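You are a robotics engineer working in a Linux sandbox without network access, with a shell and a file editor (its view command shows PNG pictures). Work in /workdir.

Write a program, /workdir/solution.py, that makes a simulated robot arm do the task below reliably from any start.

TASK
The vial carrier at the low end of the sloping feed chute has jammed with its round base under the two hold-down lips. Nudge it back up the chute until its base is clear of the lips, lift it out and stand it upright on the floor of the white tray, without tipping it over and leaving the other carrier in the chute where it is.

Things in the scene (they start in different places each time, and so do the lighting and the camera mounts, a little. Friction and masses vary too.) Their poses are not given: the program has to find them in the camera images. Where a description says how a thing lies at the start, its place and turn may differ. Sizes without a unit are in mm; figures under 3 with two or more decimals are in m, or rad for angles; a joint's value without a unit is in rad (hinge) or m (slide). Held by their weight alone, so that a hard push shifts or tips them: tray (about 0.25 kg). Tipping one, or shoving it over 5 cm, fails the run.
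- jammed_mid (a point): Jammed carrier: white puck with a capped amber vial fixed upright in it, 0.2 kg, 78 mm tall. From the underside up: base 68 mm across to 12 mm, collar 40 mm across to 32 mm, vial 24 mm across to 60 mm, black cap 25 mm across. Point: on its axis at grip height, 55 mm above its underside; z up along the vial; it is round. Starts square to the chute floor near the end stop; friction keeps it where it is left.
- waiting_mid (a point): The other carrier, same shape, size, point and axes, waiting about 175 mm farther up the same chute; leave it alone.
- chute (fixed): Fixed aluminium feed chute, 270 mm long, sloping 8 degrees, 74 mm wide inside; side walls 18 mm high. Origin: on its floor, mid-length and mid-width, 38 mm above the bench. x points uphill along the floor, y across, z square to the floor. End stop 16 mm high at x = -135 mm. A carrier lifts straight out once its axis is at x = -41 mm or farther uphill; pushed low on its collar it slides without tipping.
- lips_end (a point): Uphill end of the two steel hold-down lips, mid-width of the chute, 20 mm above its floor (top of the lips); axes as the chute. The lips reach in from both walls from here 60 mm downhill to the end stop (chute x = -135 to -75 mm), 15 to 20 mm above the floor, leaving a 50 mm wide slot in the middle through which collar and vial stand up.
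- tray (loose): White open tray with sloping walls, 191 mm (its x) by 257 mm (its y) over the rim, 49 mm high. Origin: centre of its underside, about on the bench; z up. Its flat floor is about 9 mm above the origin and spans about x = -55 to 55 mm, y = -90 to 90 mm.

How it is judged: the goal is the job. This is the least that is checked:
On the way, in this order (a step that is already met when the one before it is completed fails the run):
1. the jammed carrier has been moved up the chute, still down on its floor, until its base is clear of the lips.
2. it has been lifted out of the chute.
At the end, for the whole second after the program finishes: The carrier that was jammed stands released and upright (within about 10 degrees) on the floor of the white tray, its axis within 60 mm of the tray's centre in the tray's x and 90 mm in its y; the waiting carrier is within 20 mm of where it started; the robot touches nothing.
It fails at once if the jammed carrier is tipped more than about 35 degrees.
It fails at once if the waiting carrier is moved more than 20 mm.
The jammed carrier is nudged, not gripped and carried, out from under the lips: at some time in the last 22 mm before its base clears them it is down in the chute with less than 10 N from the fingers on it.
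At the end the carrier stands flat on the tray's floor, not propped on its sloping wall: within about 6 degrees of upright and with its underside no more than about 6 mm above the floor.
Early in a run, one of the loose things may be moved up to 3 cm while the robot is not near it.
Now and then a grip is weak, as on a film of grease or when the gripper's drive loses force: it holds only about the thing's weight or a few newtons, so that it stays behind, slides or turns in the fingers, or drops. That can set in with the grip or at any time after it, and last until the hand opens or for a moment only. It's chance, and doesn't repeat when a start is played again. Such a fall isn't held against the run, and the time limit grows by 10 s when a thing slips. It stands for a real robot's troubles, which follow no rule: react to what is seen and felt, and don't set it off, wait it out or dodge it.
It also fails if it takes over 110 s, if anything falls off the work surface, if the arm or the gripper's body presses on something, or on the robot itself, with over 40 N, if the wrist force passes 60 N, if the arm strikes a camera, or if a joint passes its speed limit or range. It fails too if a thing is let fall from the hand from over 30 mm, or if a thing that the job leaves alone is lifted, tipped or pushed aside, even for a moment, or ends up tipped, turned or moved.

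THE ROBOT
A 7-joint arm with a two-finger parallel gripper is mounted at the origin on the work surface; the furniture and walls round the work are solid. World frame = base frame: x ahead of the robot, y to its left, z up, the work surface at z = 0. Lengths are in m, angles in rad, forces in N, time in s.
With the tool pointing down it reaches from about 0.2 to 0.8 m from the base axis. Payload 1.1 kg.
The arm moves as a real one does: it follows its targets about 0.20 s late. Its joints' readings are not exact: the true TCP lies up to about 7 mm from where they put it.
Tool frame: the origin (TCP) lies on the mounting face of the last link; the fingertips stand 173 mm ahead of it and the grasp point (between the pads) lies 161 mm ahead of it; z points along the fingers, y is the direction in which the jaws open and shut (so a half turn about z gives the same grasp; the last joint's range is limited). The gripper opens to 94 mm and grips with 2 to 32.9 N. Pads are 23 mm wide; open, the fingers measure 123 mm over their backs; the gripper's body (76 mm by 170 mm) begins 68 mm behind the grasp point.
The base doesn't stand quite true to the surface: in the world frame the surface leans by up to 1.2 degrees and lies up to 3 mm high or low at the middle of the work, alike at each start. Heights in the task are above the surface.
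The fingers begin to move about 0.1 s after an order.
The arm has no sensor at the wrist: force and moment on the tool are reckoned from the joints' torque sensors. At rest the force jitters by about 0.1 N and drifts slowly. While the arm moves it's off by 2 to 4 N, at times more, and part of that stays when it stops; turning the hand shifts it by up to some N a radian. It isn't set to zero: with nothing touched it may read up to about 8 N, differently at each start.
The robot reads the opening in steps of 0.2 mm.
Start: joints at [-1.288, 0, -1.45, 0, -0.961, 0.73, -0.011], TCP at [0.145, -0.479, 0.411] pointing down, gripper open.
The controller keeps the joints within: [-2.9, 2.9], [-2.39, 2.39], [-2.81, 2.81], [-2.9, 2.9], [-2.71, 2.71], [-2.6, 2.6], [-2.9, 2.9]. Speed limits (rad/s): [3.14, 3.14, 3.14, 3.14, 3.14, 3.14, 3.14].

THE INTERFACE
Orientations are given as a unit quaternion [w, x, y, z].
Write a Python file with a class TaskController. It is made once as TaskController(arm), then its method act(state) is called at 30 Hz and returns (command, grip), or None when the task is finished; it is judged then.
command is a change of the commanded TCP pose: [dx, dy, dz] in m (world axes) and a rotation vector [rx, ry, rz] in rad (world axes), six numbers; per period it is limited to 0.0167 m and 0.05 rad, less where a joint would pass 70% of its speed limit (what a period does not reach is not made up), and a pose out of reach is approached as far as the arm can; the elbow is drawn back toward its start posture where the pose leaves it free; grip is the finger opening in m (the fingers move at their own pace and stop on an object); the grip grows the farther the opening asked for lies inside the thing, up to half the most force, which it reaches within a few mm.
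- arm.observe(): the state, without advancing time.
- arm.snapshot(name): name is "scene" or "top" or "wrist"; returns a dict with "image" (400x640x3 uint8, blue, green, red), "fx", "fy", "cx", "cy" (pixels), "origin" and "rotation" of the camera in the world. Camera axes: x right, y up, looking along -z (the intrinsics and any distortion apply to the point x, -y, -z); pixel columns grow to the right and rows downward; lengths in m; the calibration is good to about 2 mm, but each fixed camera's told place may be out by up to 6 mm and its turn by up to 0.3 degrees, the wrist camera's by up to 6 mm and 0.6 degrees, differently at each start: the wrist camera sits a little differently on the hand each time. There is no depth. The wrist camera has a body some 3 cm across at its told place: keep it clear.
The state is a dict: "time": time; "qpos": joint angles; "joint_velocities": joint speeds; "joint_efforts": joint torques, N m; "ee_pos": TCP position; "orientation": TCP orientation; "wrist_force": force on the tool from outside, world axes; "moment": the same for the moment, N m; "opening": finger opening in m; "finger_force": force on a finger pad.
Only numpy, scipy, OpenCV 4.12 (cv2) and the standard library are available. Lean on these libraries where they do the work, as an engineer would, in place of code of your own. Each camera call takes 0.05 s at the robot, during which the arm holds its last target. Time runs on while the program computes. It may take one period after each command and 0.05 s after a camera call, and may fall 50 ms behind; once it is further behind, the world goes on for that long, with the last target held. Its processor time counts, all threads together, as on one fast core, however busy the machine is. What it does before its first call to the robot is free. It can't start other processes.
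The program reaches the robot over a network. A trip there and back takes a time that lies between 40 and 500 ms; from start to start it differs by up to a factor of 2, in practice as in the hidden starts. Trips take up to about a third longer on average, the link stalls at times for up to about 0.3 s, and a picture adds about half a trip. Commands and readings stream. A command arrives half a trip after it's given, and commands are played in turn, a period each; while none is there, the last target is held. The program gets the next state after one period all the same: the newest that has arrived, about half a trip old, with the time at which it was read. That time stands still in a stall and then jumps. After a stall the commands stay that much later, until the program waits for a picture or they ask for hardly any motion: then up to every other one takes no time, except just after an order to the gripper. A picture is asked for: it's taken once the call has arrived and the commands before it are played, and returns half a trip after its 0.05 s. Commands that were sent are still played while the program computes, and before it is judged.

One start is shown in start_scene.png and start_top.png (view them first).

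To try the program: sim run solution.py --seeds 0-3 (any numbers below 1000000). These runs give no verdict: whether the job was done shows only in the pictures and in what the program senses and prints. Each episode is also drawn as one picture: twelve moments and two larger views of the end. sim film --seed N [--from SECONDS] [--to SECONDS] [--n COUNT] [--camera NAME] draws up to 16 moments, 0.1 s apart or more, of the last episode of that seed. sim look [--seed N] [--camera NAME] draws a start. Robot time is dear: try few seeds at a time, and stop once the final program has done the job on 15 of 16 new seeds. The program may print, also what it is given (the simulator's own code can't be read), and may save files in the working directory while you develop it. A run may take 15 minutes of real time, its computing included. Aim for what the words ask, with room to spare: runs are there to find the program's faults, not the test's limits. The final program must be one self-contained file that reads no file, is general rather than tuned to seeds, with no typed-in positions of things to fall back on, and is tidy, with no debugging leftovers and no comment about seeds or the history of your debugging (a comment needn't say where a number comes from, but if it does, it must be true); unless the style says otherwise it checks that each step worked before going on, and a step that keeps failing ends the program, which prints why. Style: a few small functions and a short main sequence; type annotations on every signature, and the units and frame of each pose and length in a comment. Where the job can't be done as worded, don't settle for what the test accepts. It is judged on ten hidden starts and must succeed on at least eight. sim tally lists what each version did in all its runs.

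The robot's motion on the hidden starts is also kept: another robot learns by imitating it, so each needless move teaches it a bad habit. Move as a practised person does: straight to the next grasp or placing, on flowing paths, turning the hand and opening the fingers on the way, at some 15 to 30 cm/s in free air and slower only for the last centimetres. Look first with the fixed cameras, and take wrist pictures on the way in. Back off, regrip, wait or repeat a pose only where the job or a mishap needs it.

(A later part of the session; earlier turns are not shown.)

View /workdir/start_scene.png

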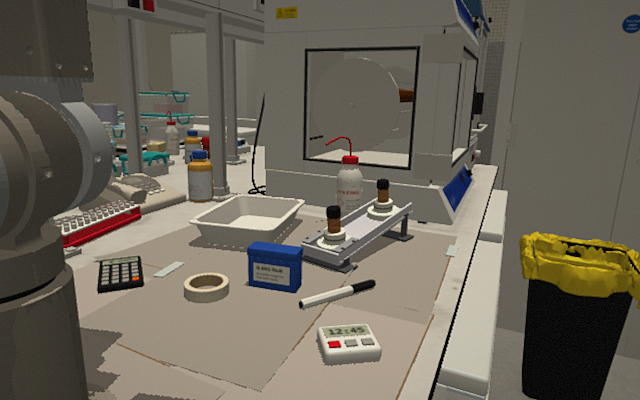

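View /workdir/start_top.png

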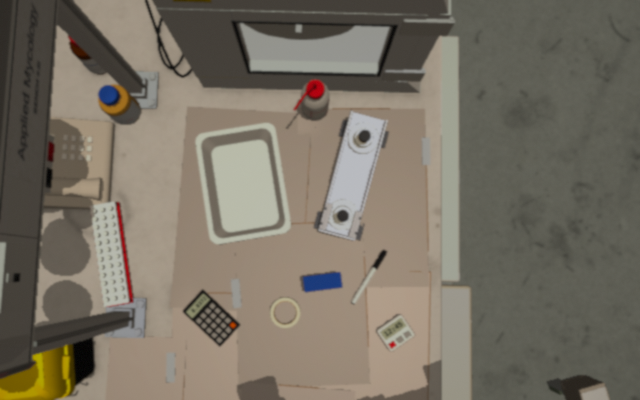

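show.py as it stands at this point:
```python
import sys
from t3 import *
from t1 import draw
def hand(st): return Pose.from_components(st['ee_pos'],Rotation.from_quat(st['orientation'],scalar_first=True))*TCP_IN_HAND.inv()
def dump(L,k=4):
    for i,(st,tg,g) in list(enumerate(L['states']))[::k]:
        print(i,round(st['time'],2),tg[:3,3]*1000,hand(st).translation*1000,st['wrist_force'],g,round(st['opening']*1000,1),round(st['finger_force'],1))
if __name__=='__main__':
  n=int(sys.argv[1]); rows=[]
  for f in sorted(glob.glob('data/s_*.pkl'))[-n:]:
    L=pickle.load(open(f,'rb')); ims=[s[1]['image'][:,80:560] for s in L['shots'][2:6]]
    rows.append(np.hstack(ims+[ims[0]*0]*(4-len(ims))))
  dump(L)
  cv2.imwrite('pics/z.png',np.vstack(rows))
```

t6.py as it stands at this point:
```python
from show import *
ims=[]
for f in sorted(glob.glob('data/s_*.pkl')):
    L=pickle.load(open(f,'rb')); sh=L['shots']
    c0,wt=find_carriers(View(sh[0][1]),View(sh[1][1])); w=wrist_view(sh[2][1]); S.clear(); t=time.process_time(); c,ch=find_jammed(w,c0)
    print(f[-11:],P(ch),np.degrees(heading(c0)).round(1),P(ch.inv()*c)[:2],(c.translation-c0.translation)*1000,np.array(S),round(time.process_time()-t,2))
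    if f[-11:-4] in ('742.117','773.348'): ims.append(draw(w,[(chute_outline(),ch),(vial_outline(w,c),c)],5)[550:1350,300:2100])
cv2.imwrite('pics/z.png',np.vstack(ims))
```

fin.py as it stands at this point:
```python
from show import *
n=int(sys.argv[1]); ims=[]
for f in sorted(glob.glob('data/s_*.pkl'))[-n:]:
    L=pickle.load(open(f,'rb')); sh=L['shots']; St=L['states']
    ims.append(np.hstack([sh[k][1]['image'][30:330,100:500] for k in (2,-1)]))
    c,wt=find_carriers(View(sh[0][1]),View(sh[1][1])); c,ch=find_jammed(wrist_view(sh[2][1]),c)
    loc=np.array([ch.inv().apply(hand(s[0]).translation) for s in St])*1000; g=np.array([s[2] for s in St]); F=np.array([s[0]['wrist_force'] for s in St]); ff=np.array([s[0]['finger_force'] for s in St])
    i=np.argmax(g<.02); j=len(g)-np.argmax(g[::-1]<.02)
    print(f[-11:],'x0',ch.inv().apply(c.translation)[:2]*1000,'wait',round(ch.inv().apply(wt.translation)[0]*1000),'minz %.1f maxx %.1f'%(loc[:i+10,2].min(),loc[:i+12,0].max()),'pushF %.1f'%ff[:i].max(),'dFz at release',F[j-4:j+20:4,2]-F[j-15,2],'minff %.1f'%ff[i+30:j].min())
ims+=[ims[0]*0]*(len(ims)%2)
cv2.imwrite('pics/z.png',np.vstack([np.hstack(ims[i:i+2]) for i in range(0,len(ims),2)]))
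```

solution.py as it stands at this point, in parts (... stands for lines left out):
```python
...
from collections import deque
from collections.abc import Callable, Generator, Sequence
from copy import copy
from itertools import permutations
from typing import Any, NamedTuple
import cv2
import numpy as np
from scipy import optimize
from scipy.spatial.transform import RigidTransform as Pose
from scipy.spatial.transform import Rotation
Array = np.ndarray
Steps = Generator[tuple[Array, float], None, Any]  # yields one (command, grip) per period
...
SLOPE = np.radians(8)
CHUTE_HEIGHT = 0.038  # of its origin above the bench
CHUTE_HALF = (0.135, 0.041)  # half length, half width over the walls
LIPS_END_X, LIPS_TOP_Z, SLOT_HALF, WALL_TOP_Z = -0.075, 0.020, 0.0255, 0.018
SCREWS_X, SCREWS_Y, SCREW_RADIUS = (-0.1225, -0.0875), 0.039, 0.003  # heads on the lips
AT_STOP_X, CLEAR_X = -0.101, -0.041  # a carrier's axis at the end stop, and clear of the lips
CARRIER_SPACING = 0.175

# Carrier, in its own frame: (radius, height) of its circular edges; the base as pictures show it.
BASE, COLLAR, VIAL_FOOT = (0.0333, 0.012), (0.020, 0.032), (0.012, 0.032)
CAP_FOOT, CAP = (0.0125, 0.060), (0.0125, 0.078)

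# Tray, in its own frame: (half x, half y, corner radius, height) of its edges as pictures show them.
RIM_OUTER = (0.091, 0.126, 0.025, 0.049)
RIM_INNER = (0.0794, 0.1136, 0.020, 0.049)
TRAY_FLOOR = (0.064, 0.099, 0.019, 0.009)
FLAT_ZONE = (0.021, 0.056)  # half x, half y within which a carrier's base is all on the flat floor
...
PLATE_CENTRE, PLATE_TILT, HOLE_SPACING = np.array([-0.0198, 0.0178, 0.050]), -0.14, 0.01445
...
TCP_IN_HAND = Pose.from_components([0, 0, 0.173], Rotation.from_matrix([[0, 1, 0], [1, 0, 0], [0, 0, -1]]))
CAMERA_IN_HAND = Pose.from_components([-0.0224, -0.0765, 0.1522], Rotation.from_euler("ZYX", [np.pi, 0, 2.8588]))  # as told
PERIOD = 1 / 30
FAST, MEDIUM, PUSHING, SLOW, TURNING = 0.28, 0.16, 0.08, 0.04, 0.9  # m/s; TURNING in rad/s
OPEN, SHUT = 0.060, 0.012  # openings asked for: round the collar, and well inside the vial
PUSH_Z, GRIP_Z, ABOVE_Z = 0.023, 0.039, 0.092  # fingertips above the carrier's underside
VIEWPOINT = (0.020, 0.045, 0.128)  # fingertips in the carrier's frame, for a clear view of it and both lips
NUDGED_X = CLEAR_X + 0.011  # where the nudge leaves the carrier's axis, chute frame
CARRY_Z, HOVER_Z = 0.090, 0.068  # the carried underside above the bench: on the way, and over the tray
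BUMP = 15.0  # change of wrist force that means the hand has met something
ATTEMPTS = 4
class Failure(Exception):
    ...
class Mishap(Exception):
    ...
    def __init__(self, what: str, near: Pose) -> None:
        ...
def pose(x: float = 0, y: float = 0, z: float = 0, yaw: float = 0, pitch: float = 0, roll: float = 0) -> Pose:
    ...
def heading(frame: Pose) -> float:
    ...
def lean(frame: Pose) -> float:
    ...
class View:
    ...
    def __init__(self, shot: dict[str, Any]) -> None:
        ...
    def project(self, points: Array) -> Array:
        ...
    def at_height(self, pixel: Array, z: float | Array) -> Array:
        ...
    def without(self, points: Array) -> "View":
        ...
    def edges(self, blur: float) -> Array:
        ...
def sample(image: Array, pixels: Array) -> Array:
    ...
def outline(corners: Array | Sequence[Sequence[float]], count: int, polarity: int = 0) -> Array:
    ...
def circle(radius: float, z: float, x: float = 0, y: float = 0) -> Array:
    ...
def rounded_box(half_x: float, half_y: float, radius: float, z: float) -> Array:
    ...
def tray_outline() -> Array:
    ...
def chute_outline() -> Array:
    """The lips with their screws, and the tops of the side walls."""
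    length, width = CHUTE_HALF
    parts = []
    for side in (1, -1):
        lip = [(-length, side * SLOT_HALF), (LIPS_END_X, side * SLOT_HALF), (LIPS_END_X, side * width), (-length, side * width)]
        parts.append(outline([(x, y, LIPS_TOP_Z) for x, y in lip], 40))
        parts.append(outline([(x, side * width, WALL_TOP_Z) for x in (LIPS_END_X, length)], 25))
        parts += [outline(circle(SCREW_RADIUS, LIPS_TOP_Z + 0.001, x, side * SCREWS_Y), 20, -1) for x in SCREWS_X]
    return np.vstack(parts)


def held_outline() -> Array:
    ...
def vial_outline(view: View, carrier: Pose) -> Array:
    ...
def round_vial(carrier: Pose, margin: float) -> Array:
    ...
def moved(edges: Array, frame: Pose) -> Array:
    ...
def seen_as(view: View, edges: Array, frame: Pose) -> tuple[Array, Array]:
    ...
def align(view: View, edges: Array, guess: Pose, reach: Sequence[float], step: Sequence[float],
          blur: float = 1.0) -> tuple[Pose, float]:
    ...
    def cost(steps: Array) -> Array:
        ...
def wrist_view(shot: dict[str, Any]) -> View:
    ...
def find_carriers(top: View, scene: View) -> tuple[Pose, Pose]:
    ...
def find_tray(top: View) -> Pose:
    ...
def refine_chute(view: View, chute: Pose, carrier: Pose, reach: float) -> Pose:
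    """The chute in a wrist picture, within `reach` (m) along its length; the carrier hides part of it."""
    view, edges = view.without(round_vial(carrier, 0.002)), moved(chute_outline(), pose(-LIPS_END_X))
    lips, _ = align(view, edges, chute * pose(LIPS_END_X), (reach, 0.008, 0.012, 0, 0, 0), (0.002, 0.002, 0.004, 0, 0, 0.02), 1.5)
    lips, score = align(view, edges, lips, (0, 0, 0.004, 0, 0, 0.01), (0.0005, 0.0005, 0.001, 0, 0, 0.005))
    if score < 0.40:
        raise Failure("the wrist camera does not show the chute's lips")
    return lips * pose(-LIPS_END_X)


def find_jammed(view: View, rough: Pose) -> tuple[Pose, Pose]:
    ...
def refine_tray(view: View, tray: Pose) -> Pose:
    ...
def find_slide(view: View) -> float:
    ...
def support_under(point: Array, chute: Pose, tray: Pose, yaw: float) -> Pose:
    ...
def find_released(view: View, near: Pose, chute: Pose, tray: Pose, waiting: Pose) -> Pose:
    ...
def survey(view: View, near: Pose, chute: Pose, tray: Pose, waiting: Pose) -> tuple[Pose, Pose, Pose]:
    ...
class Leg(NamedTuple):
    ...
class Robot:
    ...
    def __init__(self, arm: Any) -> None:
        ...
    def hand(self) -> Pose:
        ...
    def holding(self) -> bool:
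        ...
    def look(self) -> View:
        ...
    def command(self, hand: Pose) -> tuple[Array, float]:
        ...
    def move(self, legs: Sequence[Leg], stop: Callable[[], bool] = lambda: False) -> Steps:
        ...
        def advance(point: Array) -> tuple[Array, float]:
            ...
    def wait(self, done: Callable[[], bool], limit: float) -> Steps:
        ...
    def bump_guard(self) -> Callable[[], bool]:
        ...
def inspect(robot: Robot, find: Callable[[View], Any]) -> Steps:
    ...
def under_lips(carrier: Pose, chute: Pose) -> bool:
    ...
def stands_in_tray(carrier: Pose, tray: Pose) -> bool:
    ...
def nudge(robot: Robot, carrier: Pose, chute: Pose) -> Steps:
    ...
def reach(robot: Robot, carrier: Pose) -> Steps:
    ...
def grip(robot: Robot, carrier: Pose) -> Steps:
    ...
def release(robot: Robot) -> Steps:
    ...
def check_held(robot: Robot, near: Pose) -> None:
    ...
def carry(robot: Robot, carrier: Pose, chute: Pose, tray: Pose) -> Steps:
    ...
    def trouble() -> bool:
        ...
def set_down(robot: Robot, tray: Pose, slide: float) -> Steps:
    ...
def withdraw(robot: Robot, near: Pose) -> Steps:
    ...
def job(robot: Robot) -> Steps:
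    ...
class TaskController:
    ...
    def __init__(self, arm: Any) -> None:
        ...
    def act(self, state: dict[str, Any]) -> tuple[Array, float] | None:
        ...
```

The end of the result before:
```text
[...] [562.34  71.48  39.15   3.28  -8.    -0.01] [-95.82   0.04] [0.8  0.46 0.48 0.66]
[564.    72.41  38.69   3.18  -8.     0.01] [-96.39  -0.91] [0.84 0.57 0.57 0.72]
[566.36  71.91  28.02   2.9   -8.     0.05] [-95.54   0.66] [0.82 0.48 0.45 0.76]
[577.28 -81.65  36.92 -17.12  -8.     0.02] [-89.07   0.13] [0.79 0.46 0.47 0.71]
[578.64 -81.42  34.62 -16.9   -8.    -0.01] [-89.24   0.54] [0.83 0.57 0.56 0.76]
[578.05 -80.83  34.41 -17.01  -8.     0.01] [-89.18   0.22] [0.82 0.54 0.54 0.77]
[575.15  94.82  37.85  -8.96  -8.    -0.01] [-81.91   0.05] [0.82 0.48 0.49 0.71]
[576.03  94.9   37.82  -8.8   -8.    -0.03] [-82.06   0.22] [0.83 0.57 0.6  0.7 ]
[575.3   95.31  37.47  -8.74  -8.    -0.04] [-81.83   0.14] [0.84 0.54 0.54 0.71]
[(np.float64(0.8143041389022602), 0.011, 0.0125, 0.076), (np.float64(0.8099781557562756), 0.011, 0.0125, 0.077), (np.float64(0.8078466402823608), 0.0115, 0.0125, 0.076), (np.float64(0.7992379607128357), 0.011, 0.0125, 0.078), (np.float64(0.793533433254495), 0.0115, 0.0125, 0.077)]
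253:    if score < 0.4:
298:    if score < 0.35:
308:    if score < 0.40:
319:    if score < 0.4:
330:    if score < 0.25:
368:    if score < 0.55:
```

```bash
cd /workdir; cat > t8.py <<'E'
from show import *
D=[]
for f in sorted(glob.glob('data/r_*.pkl')):
    log,sh=pickle.load(open(f,'rb')); c0,wt=find_carriers(View(sh[0][1]),View(sh[1][1]))
    for k in (2,3,4): D.append((wrist_view(sh[k][1]),c0))
for f in sorted(glob.glob('data/s_*.pkl')):
    sh=pickle.load(open(f,'rb'))['shots']; D.append((wrist_view(sh[2][1]),find_carriers(View(sh[0][1]),View(sh[1][1]))[0]))
for i,(w,c0) in enumerate(D):
    r,_=al(w,vial_outline(w,c0),c0,(0.04, 0.03, 0, 0, 0, 0), (0.002, 0.002, 0, 0, 0, 0), 2)
    v=w.without(round_vial(r,.002)); E=moved(chute_outline(),pose(-LIPS_END_X))
    l,_=al(v,E,r,(0.03, 0.008, 0.012, 0, 0, 0), (0.002, 0.002, 0.004, 0, 0, 0.02), 1.5)
    x=r.inv().apply(l.translation)[0]
    sc=[al(v,E,r*pose(x,0,z),(.003,.006,0,0,0,.01),(.001,.0007,0,0,0,.005))[1] for z in np.arange(-.014,.0141,.002)]
    print(i,np.round(np.array(sc)*100).astype(int),-14+2*np.argmax(sc),round(r.inv().apply(l.translation)[2]*1000,1))
    if i==2: cv2.imwrite('pics/z.png',draw(w,[(E,l)],4)[0:1000,0:1600])
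E
python3 t8.py
```

View /workdir/pics/z.png

```text
0 [37 38 40 41 42 43 45 47 47 47 45 42 38 34 31] 2 1.7
1 [40 43 43 45 47 50 54 56 56 51 45 40 34 33 32] 0 1.1
2 [42 44 45 45 44 48 52 54 53 48 42 35 32 31 27] 0 -8.0
3 [37 38 38 39 41 45 47 47 46 44 41 37 33 30 28] 0 -0.4
4 [48 46 44 48 53 56 56 53 47 42 39 36 34 34 34] -2 -2.2
5 [42 41 41 44 50 53 53 49 43 37 33 30 28 26 26] -4 -3.0
6 [34 37 39 42 44 46 48 49 49 49 47 43 39 35 31] 2 1.9
7 [43 45 47 48 46 47 53 58 60 57 52 45 42 38 33] 2 2.2
8 [39 44 46 47 43 43 48 52 54 52 46 41 38 34 30] 2 2.4
9 [46 47 46 45 45 50 55 56 55 52 47 41 37 35 34] 0 0.8
10 [43 44 44 44 48 51 53 52 49 45 40 36 34 33 30] -2 -0.7
11 [40 41 40 40 42 48 52 52 49 44 38 36 34 32 27] 0 0.3
12 [35 36 37 40 42 44 44 44 43 41 37 34 32 29 26] 0 -0.5
13 [43 44 42 40 37 39 41 43 43 42 40 37 35 32 31] -12 1.2
14 [37 38 39 39 40 41 44 47 47 45 42 38 34 31 30] 2 1.1
15 [35 36 37 37 37 37 37 38 40 39 38 35 32 30 28] 2 -0.4
16 [36 38 40 42 45 48 52 55 55 53 48 41 36 35 33] 2 0.8
17 [43 43 42 47 52 54 54 53 48 42 38 38 38 35 31] -4 -1.5
18 [47 48 48 48 52 54 54 53 50 46 41 37 35 32 28] -2 -1.5
19 [36 37 39 39 39 39 38 38 38 39 40 40 40 38 36] 8 8.5
```

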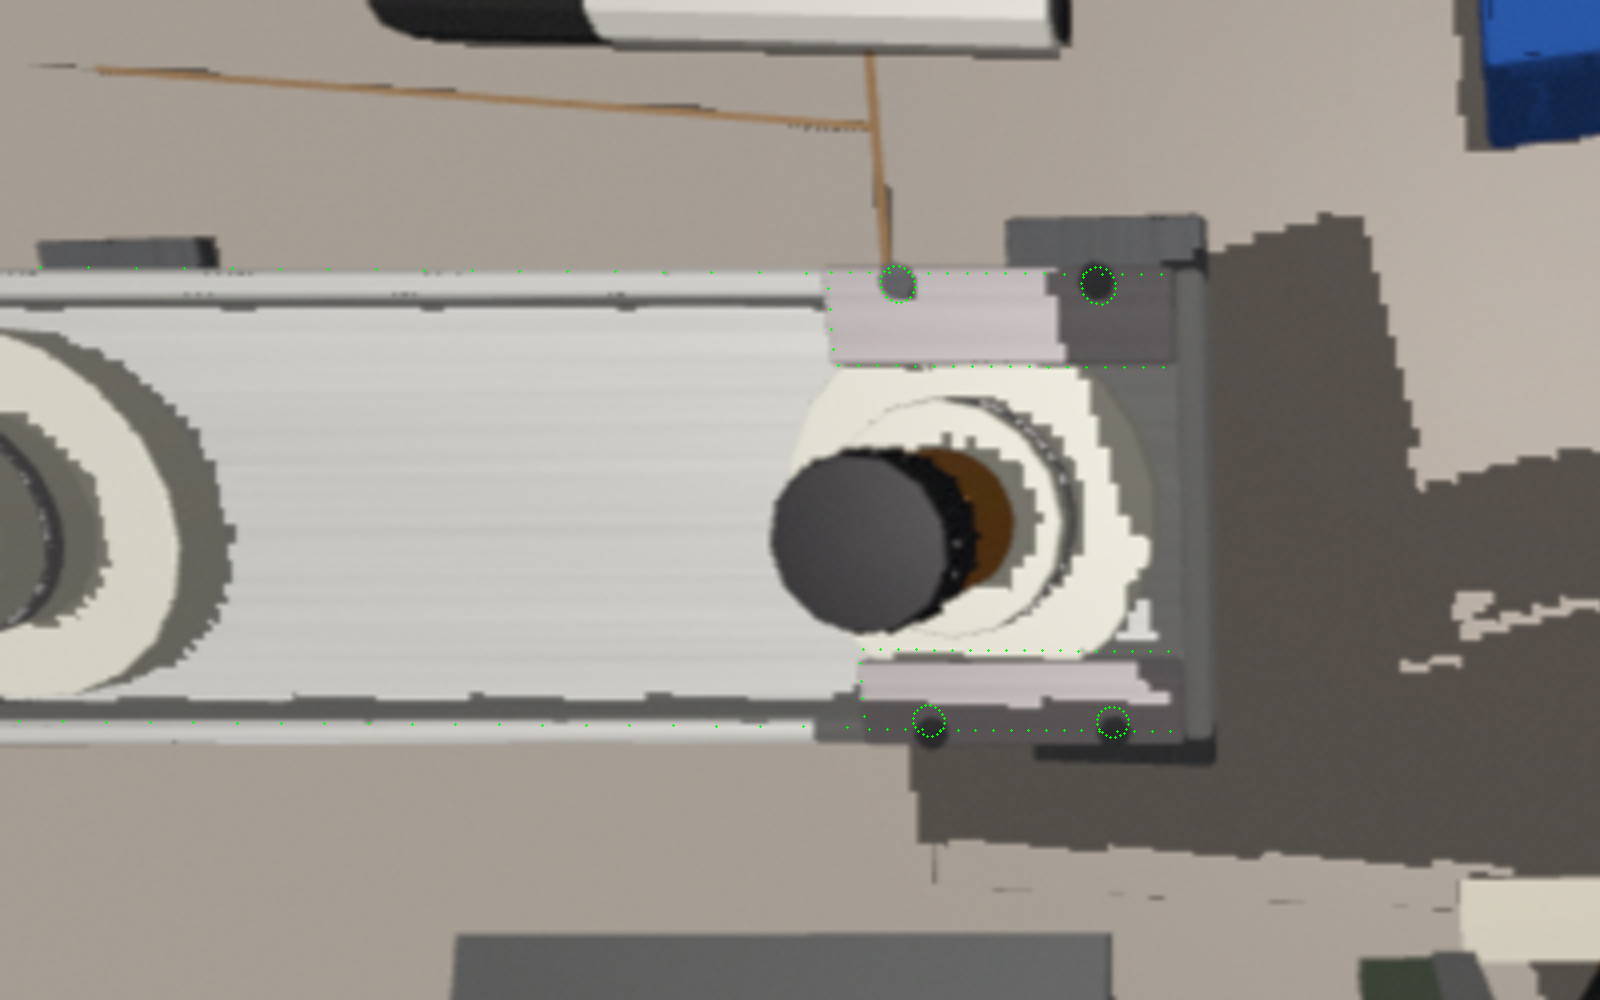

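```bash
cd /workdir; python3 - <<'E'
s=open('solution.py').read()
def rep(a,b):
    global s
    assert s.count(a)==1,a
    s=s.replace(a,b)
rep("(reach, 0.008, 0.012, 0, 0, 0), (0.002, 0.002, 0.004, 0, 0, 0.02), 1.5)","(reach, 0.008, 0, 0, 0, 0), (0.001, 0.001, 0, 0, 0, 0), 1.5)")
rep("(0, 0, 0.004, 0, 0, 0.01), (0.0005, 0.0005, 0.001, 0, 0, 0.005))","(0.0014, 0.0042, 0.012, 0, 0, 0.02), (0.0007, 0.0007, 0.002, 0, 0, 0.01))")
rep("side * SCREWS_Y), 20, -1)","side * SCREWS_Y), 24, -1)")
rep("WALL_TOP_Z) for x in (LIPS_END_X, length)], 25)","WALL_TOP_Z) for x in (LIPS_END_X, length)], 16)")
rep("(0.020, 0.032), (0.012, 0.032)","(0.020, 0.032), (0.0112, 0.032)")
rep("(0.0125, 0.078)","(0.0125, 0.0765)")
rep("circular edges; the base as pictures show it.","circular edges as pictures show them.")
rep("score < 0.40","score < 0.30")
open('solution.py','w').write(s)
E
python3 t6.py; python3 t7.py | head -9; sed -i 's/score < 0.30/score < 0.42/' solution.py
cat solution.py wrap_tail.py > dev.py; sim run dev.py --seeds 27,20,28,29; python3 fin.py 4; python3 t6.py 2>&1| tail -4
```

View /workdir/pics/z.png

```text
499.624.pkl [ 553.21 -169.09   35.45  -19.59   -8.     -0.09] -20.2 [-83.37  -0.1 ] [-6.83 -4.12 -0.84] [0.84 0.5  0.57 0.79] 0.32
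501.104.pkl [ 627.4  -198.41   34.28  -16.61   -8.      0.01] -16.6 [-87.19  -0.28] [-9.91 -5.9  -2.54] [0.85 0.51 0.52 0.81] 0.17
501.405.pkl [606.92  77.59  36.84  17.65  -8.     0.07] 18.2 [-97.68  -0.4 ] [  0.9  -11.74  -1.44] [0.88 0.45 0.5  0.85] 0.17
738.865.pkl [ 566.12 -146.66   34.66  -16.43   -8.     -0.07] -16.9 [-86.54  -0.91] [-11.68 -11.51  -2.07] [0.84 0.43 0.46 0.82] 0.19
739.373.pkl [ 575.96 -116.64   37.03  -15.71   -8.     -0.02] -15.9 [-90.31  -1.14] [-6.03 -0.42 -0.23] [0.84 0.42 0.43 0.78] 0.21
741.079.pkl [590.64 102.53  38.     5.99  -8.    -0.07] 5.5 [-89.14   0.03] [-3.13 -3.35  0.9 ] [0.86 0.44 0.48 0.79] 0.22
742.117.pkl [523.4  119.35  40.01   0.85  -8.    -0.1 ] 0.2 [-90.89  -0.24] [-1.5   1.18  2.67] [0.86 0.38 0.41 0.79] 0.2
763.487.pkl [560.39 105.07  37.99   0.04  -8.    -0.02] -0.1 [-84.92   0.26] [  3.36 -12.61   1.49] [0.87 0.56 0.57 0.82] 0.3
764.594.pkl [ 508.3  -201.41   34.8    -5.67   -8.     -0.01] -5.8 [-94.58  -0.11] [-3.02 -6.55 -3.05] [0.86 0.52 0.55 0.83] 0.24
764.627.pkl [ 537.66 -169.67   34.5     8.16   -8.      0.02] 8.3 [-94.54   0.57] [ 1.4  -7.61 -3.34] [0.77 0.54 0.56 0.7 ] 0.23
773.348.pkl [597.47 285.64  43.01  -7.08  -8.     0.09] -6.4 [-82.6   -0.67] [-5.23 -1.56  6.82] [0.82 0.35 0.4  0.72] 0.22
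[562.37  71.48  39.19   3.29  -8.    -0.01] [-95.84  -0.73] [0.87 0.47 0.49 0.81]
[563.91  72.43  38.34   3.18  -8.     0.01] [-96.18  -0.89] [0.89 0.56 0.56 0.84]
[562.75  72.92  37.73   3.3   -8.    -0.01] [-96.49  -0.78] [0.86 0.54 0.54 0.83]
[577.19 -81.79  37.61 -17.05  -8.     0.01] [-89.2   -0.19] [0.86 0.46 0.48 0.82]
[578.67 -81.36  34.78 -16.87  -8.    -0.01] [-88.96   0.51] [0.89 0.53 0.55 0.86]
[578.   -80.88  34.49 -17.02  -8.     0.01] [-89.21   0.27] [0.88 0.51 0.53 0.85]
[575.29  94.87  36.56  -8.89  -8.    -0.02] [-81.97   0.23] [0.88 0.49 0.51 0.85]
[575.99  94.95  37.54  -8.79  -8.    -0.03] [-81.88   0.2 ] [0.88 0.55 0.59 0.83]
[575.38  95.3   37.24  -8.74  -8.    -0.04] [-81.98   0.17] [0.87 0.51 0.53 0.82]
seed 27: stopped at 4.73 s: the arm or the gripper's body pressed on something with over 40 N (arm forearm on reagent_shelf_c0) (4.73 s, 0.19 s of it while the program computed)
  peaks (forces smoothed over 0.04 s; joint_speed as a share of its limit): {'wrist_N': 2.41, 'joint_speed': 0.32}
  printed:
    /workdir/data/s_1799217937.295.pkl [0.32, 0.79, 0.42, 0.12, 0.79]
seed 20: ran (22.62 s, 0.85 s of it while the program computed)
  peaks (forces smoothed over 0.04 s; joint_speed as a share of its limit): {'wrist_N': 11.54, 'joint_speed': 0.32}
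  printed:
    Mishap: the carrier slipped out of the fingers.
    Done: the carrier stands upright on the tray's floor.
    /workdir/data/s_1799217974.127.pkl [0.29, 0.82, 0.41, 0.36, 0.5, 0.79, 0.79, 0.89, 0.46, 0.48, 0.82, 0.79, 0.79, 0.88, 0.86, 0.88, 0.87, 0.87, 0.52, 0.5, 0.88, 0.86, 0.88, 0.87, 0.87, 0.73, 0.75, 0.33, 0.45, 0.39, 0.36, 0.74, 0.76, 0.49, 0.47, 0.42, 0.89, 0.87, 0.89, 0.88, 0.88]
seed 28: ran (14.06 s, 0.4 s of it while the program computed)
  peaks (forces smoothed over 0.04 s; joint_speed as a share of its limit): {'wrist_N': 9.09, 'joint_speed': 0.29}
  printed:
    Done: the carrier stands upright on the tray's floor.
    /workdir/data/s_1799217951.482.pkl [0.21, 0.73, 0.32, 0.43, 0.82, 0.77, 0.79, 0.86, 0.51, 0.53, 0.85, 0.77, 0.79, 0.53, 0.54, 0.49, 0.46, 0.76, 0.78, 0.67, 0.67, 0.62, 0.86, 0.86, 0.86, 0.87, 0.87]
seed 29: ran (14.33 s, 0.51 s of it while the program computed)
  peaks (forces smoothed over 0.04 s; joint_speed as a share of its limit): {'wrist_N': 8.73, 'joint_speed': 0.29}
  printed:
    Done: the carrier stands upright on the tray's floor.
    /workdir/data/s_1799217952.895.pkl [0.32, 0.84, 0.2, 0.36, 0.83, 0.61, 0.64, 0.8, 0.46, 0.49, 0.74, 0.6, 0.65, 0.52, 0.5, 0.45, 0.56, 0.59, 0.63, 0.64, 0.65, 0.6, 0.87, 0.84, 0.86, 0.86, 0.87]
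seed 20 drawn, picture: /workdir/pics/film_34_20.png
seed 27 drawn, picture: /workdir/pics/film_34_27.png
seed 28 drawn, picture: /workdir/pics/film_34_28.png
seed 29 drawn, picture: /workdir/pics/film_34_29.png
4 run
    chute = refine_chute(view, rough * pose(-LIPS_END_X), rough, 0.03)
  File "/workdir/solution.py", line 309, in refine_chute
    raise Failure("the wrist camera does not show the chute's lips")
solution.Failure: the wrist camera does not show the chute's lips
Traceback (most recent call last):
  File "/workdir/fin.py", line 5, in <module>
    ims.append(np.hstack([sh[k][1]['image'][30:330,100:500] for k in (2,-1)]))
                          ~~^^^
IndexError: list index out of range
```

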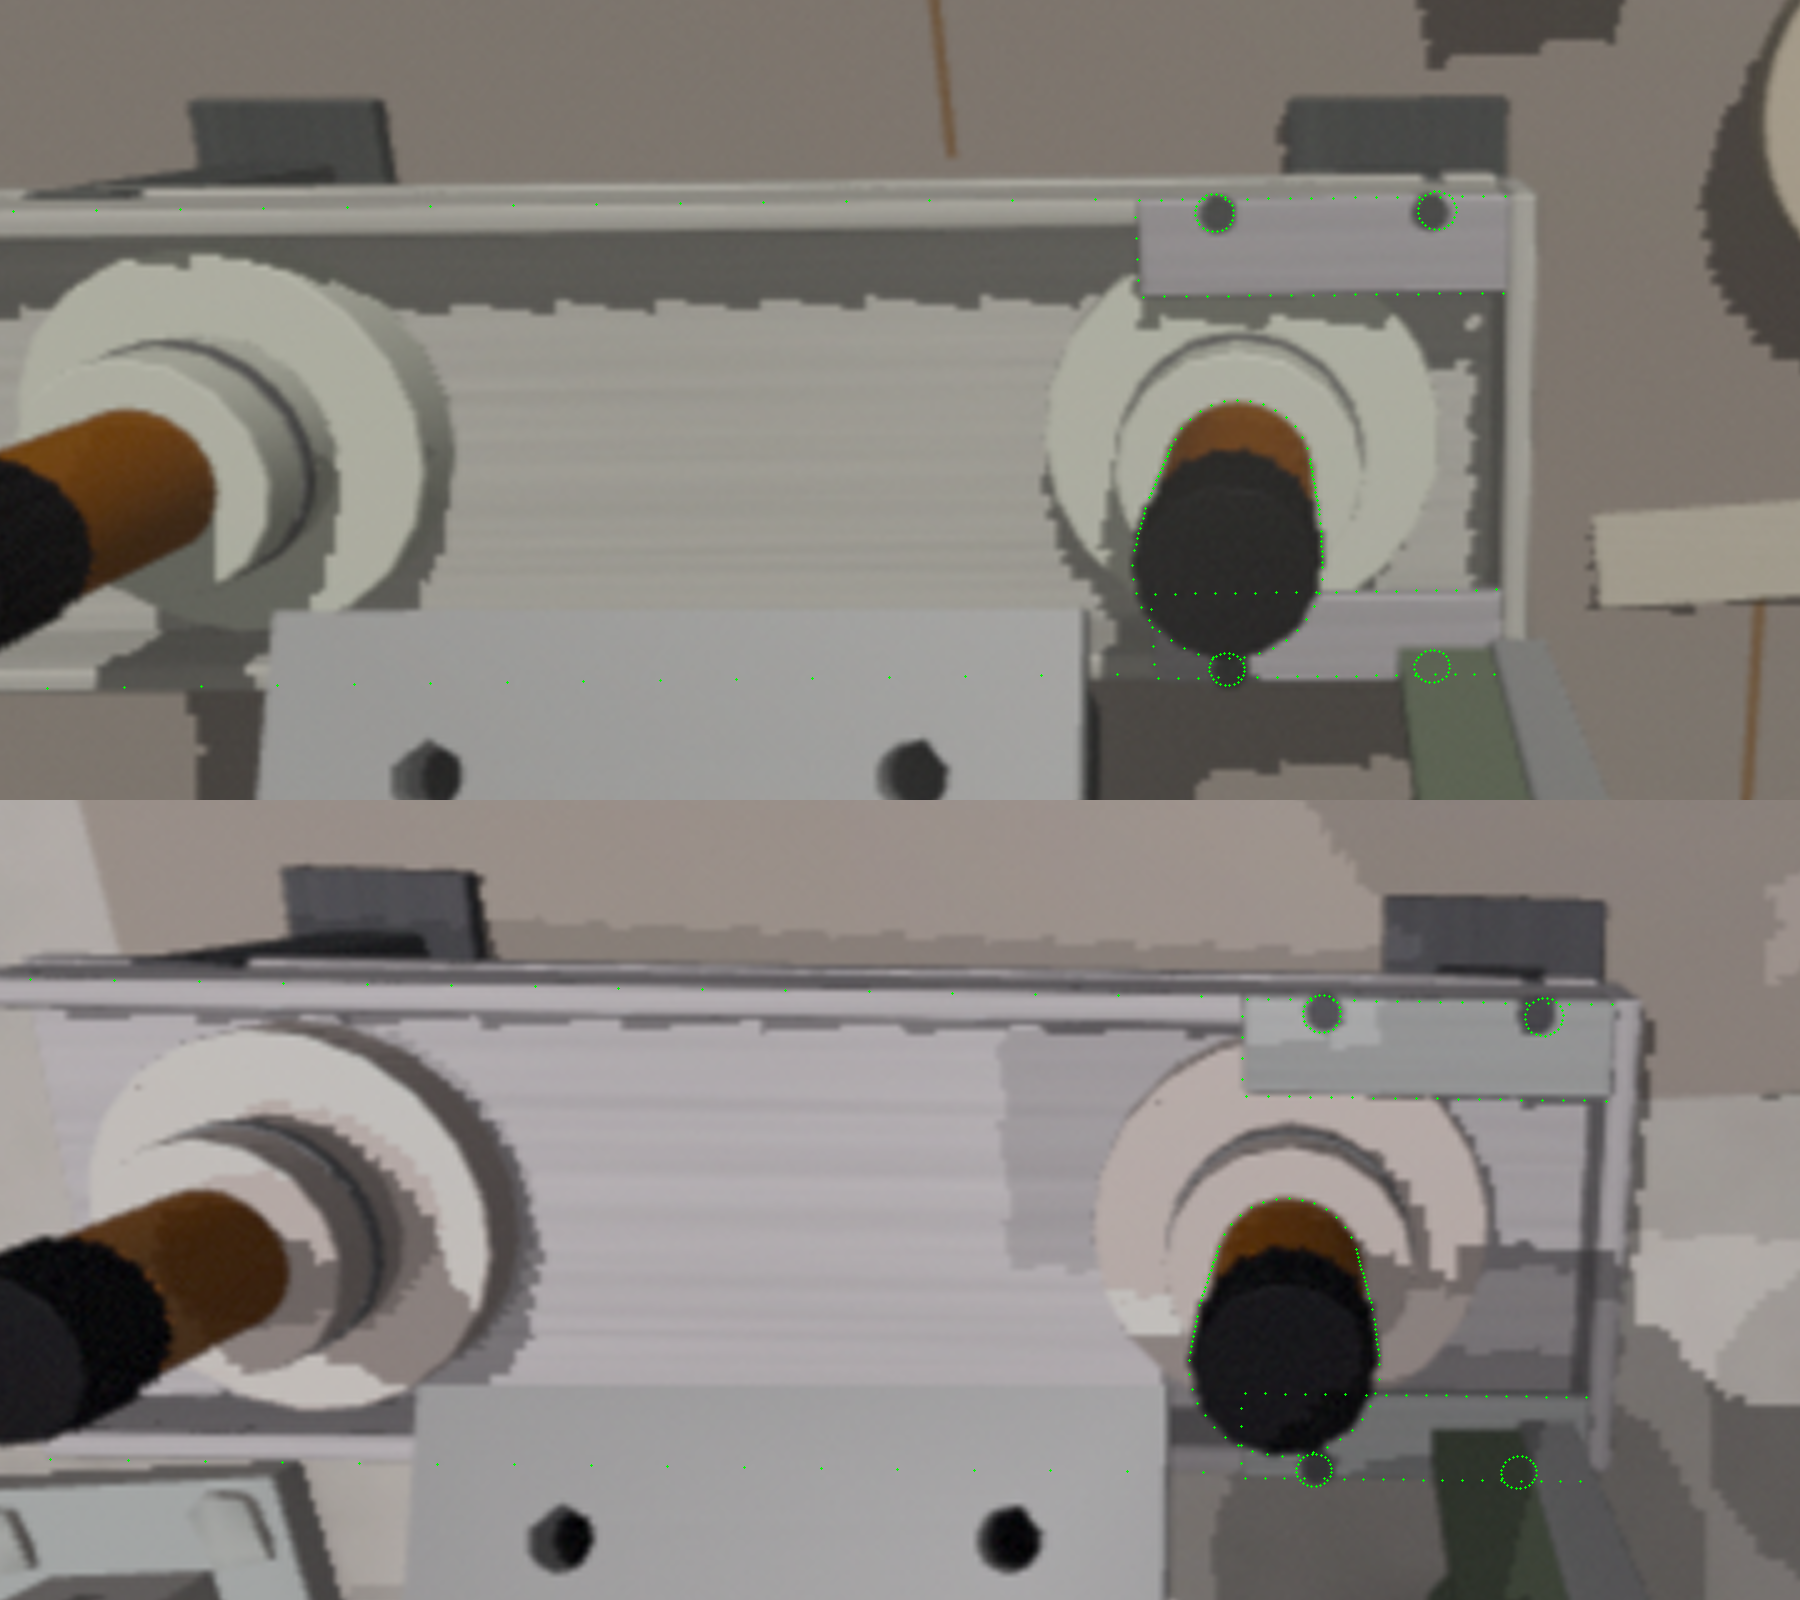

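```bash
cd /workdir; sim film --seed 27 --from 3.6 --to 4.7 --n 4 --camera top; python3 - <<'E'
from show import *
L=pickle.load(open('data/s_1799217937.295.pkl','rb')); print([ (s[0]['qpos']) for s in L['states'][-2:]]); L['states']=L['states'][-25:]; dump(L,3)
cv2.imwrite('pics/z.png',np.hstack([cv2.resize(s[1]['image'],None,fx=1.5,fy=1.5) for s in L['shots'][:2]]))
L=pickle.load(open('data/s_1799217974.127.pkl','rb')); L['states']=L['states'][165:260]; dump(L,3)
E
ls -t pics | head -3
```

View /workdir/pics/film_34_27.png

View /workdir/pics/z.png

```text
picture: /workdir/pics/part_0_27.png
[array([ 0.54,  0.09, -1.53, -0.07, -0.84,  0.58,  2.19]), array([ 0.55,  0.12, -1.5 , -0.08, -0.83,  0.59,  2.21])]
0 3.6 [459.22 193.31 169.21] [400.92  74.34 181.22] [-1.76 -1.95  0.71] 0.06 59.9 0.0
3 3.67 [471.09 218.64 166.64] [409.37  91.19 179.67] [-1.41 -2.12  1.15] 0.06 59.9 0.0
6 3.81 [482.96 243.98 164.07] [426.15 126.78 176.31] [-3.21 -2.2   1.06] 0.06 59.9 0.0
9 3.9 [494.83 269.32 161.5 ] [437.   149.85 174.14] [-2.85 -1.91  1.79] 0.06 59.9 0.0
12 3.99 [506.69 294.66 158.94] [447.87 172.92 171.96] [-0.91 -0.83  1.48] 0.06 59.9 0.0
15 4.11 [517.93 318.64 156.5 ] [461.74 202.34 169.21] [-1.16 -2.37  0.76] 0.06 59.9 0.0
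18 4.2 [525.59 335.   154.84] [472.63 225.46 167.03] [-2.01 -1.82  1.95] 0.06 59.9 0.0
21 4.28 [528.25 340.68 154.27] [482.56 246.48 165.06] [-3.2  -2.97  0.91] 0.06 59.9 0.0
24 4.4 [528.45 341.11 154.23] [496.48 275.92 162.3 ] [-1.13 -1.64  1.03] 0.06 59.9 0.0
0 7.19 [488.55 118.88  75.79] [496.99 118.48  62.75] [ 3.47 -0.85  0.12] 0.012 60.1 0.3
3 7.22 [488.55 118.88  75.79] [497.44 118.45  63.29] [ 3.33 -1.15 -0.04] 0.012 60.1 0.3
6 7.4 [488.55 118.88  75.79] [496.52 118.12  68.24] [ 4.72 -0.96 -0.23] 0.012 60.1 0.0
9 7.49 [488.55 118.88  75.79] [495.58 117.82  74.35] [ 4.01 -0.29  0.2 ] 0.012 60.1 0.0
12 7.6 [488.55 118.88  75.79] [494.28 117.44  78.4 ] [ 5.59 -0.58 -0.63] 0.012 59.2 0.0
15 7.69 [488.55 118.88  75.79] [492.03 116.84  78.12] [ 4.8  -0.03 -0.11] 0.012 46.0 0.0
18 7.79 [488.55 118.88  75.79] [489.93 116.27  77.17] [3.61 0.13 1.64] 0.012 26.3 0.4
21 7.9 [488.49 118.88  76.21] [489.56 116.63  77.1 ] [ 5.66 -0.46  2.33] 0.012 24.1 16.4
24 7.99 [488.03 118.88  79.49] [489.22 117.37  77.03] [ 5.85 -0.65  2.03] 0.012 24.1 14.5
27 8.1 [486.73 118.88  88.72] [488.83 117.96  76.8 ] [ 5.62 -0.18  1.79] 0.012 24.3 11.0
30 8.18 [484.71 118.78 103.24] [488.64 118.21  76.68] [ 5.88 -0.17  1.65] 0.012 24.3 11.0
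33 8.26 [483.41 115.13 118.09] [488.55 118.35  76.64] [ 5.28 -0.32  1.76] 0.012 24.3 11.0
36 8.39 [485.52 100.39 127.78] [488.19 118.44  76.72] [ 5.53 -0.02 -0.37] 0.012 24.3 11.0
39 8.5 [492.28  75.6  131.31] [486.64 118.15  78.37] [ 6.18 -0.2  -1.11] 0.012 24.3 11.0
42 8.61 [502.12  49.   131.77] [482.23 117.2   83.78] [ 5.07 -0.25 -2.45] 0.012 24.5 11.0
45 8.7 [513.01  23.19 131.47] [481.37 116.96  95.58] [ 3.76 -0.48 -1.56] 0.012 24.5 11.0
48 8.78 [523.99  -2.56 131.11] [481.98 117.24 107.57] [ 5.17 -0.02 -0.83] 0.012 23.9 10.8
51 8.88 [534.38 -26.92 130.76] [484.65 110.99 121.45] [ 3.9  -0.56  0.59] 0.012 13.5 0.0
54 9.0 [541.47 -43.55 130.53] [491.11  87.99 131.52] [4.77 0.08 0.63] 0.012 12.2 0.0
57 9.1 [543.93 -49.32 130.45] [499.74  64.35 136.89] [4.91 0.78 1.26] 0.012 11.9 0.0
60 9.2 [544.12 -49.76 130.44] [508.05  39.12 137.57] [3.72 0.56 0.77] 0.06 11.9 0.0
63 9.29 [544.12 -49.76 130.44] [517.64  15.87 137.39] [4.54 0.1  1.33] 0.06 11.9 0.0
66 9.29 [544.12 -49.76 130.44] [517.64  15.87 137.39] [4.54 0.1  1.33] 0.06 11.9 0.0
69 9.5 [544.12 -49.76 130.44] [536.66 -29.   136.58] [4.48 0.45 0.78] 0.06 11.9 0.0
72 9.6 [544.12 -49.76 130.44] [540.91 -39.73 136.01] [4.81 0.18 0.33] 0.06 11.9 0.0
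75 9.68 [544.12 -49.76 130.44] [542.54 -44.04 135.11] [ 5.   -0.37  0.39] 0.06 15.2 0.0
78 9.76 [544.12 -49.76 130.44] [543.19 -46.68 133.9 ] [ 4.79 -0.35  0.52] 0.06 29.2 0.0
81 9.9 [544.01 -49.5  131.2 ] [543.64 -48.75 132.48] [ 3.93 -0.35  1.43] 0.06 55.5 0.0
84 9.99 [543.02 -46.03 134.23] [543.8  -49.4  131.97] [ 4.17 -0.32  1.22] 0.06 59.2 0.0
87 10.09 [540.48 -36.   138.17] [543.9  -49.78 131.64] [ 4.08 -0.32  1.28] 0.06 59.9 0.0
90 10.19 [536.95 -21.3  140.92] [543.94 -49.99 131.44] [ 4.06 -0.05  1.  ] 0.06 59.9 0.0
93 10.3 [533.26  -5.77 143.07] [544.01 -50.07 131.43] [ 4.22 -0.16  0.94] 0.06 59.9 0.0
z.png
part_0_27.png
film_34_29.png
```

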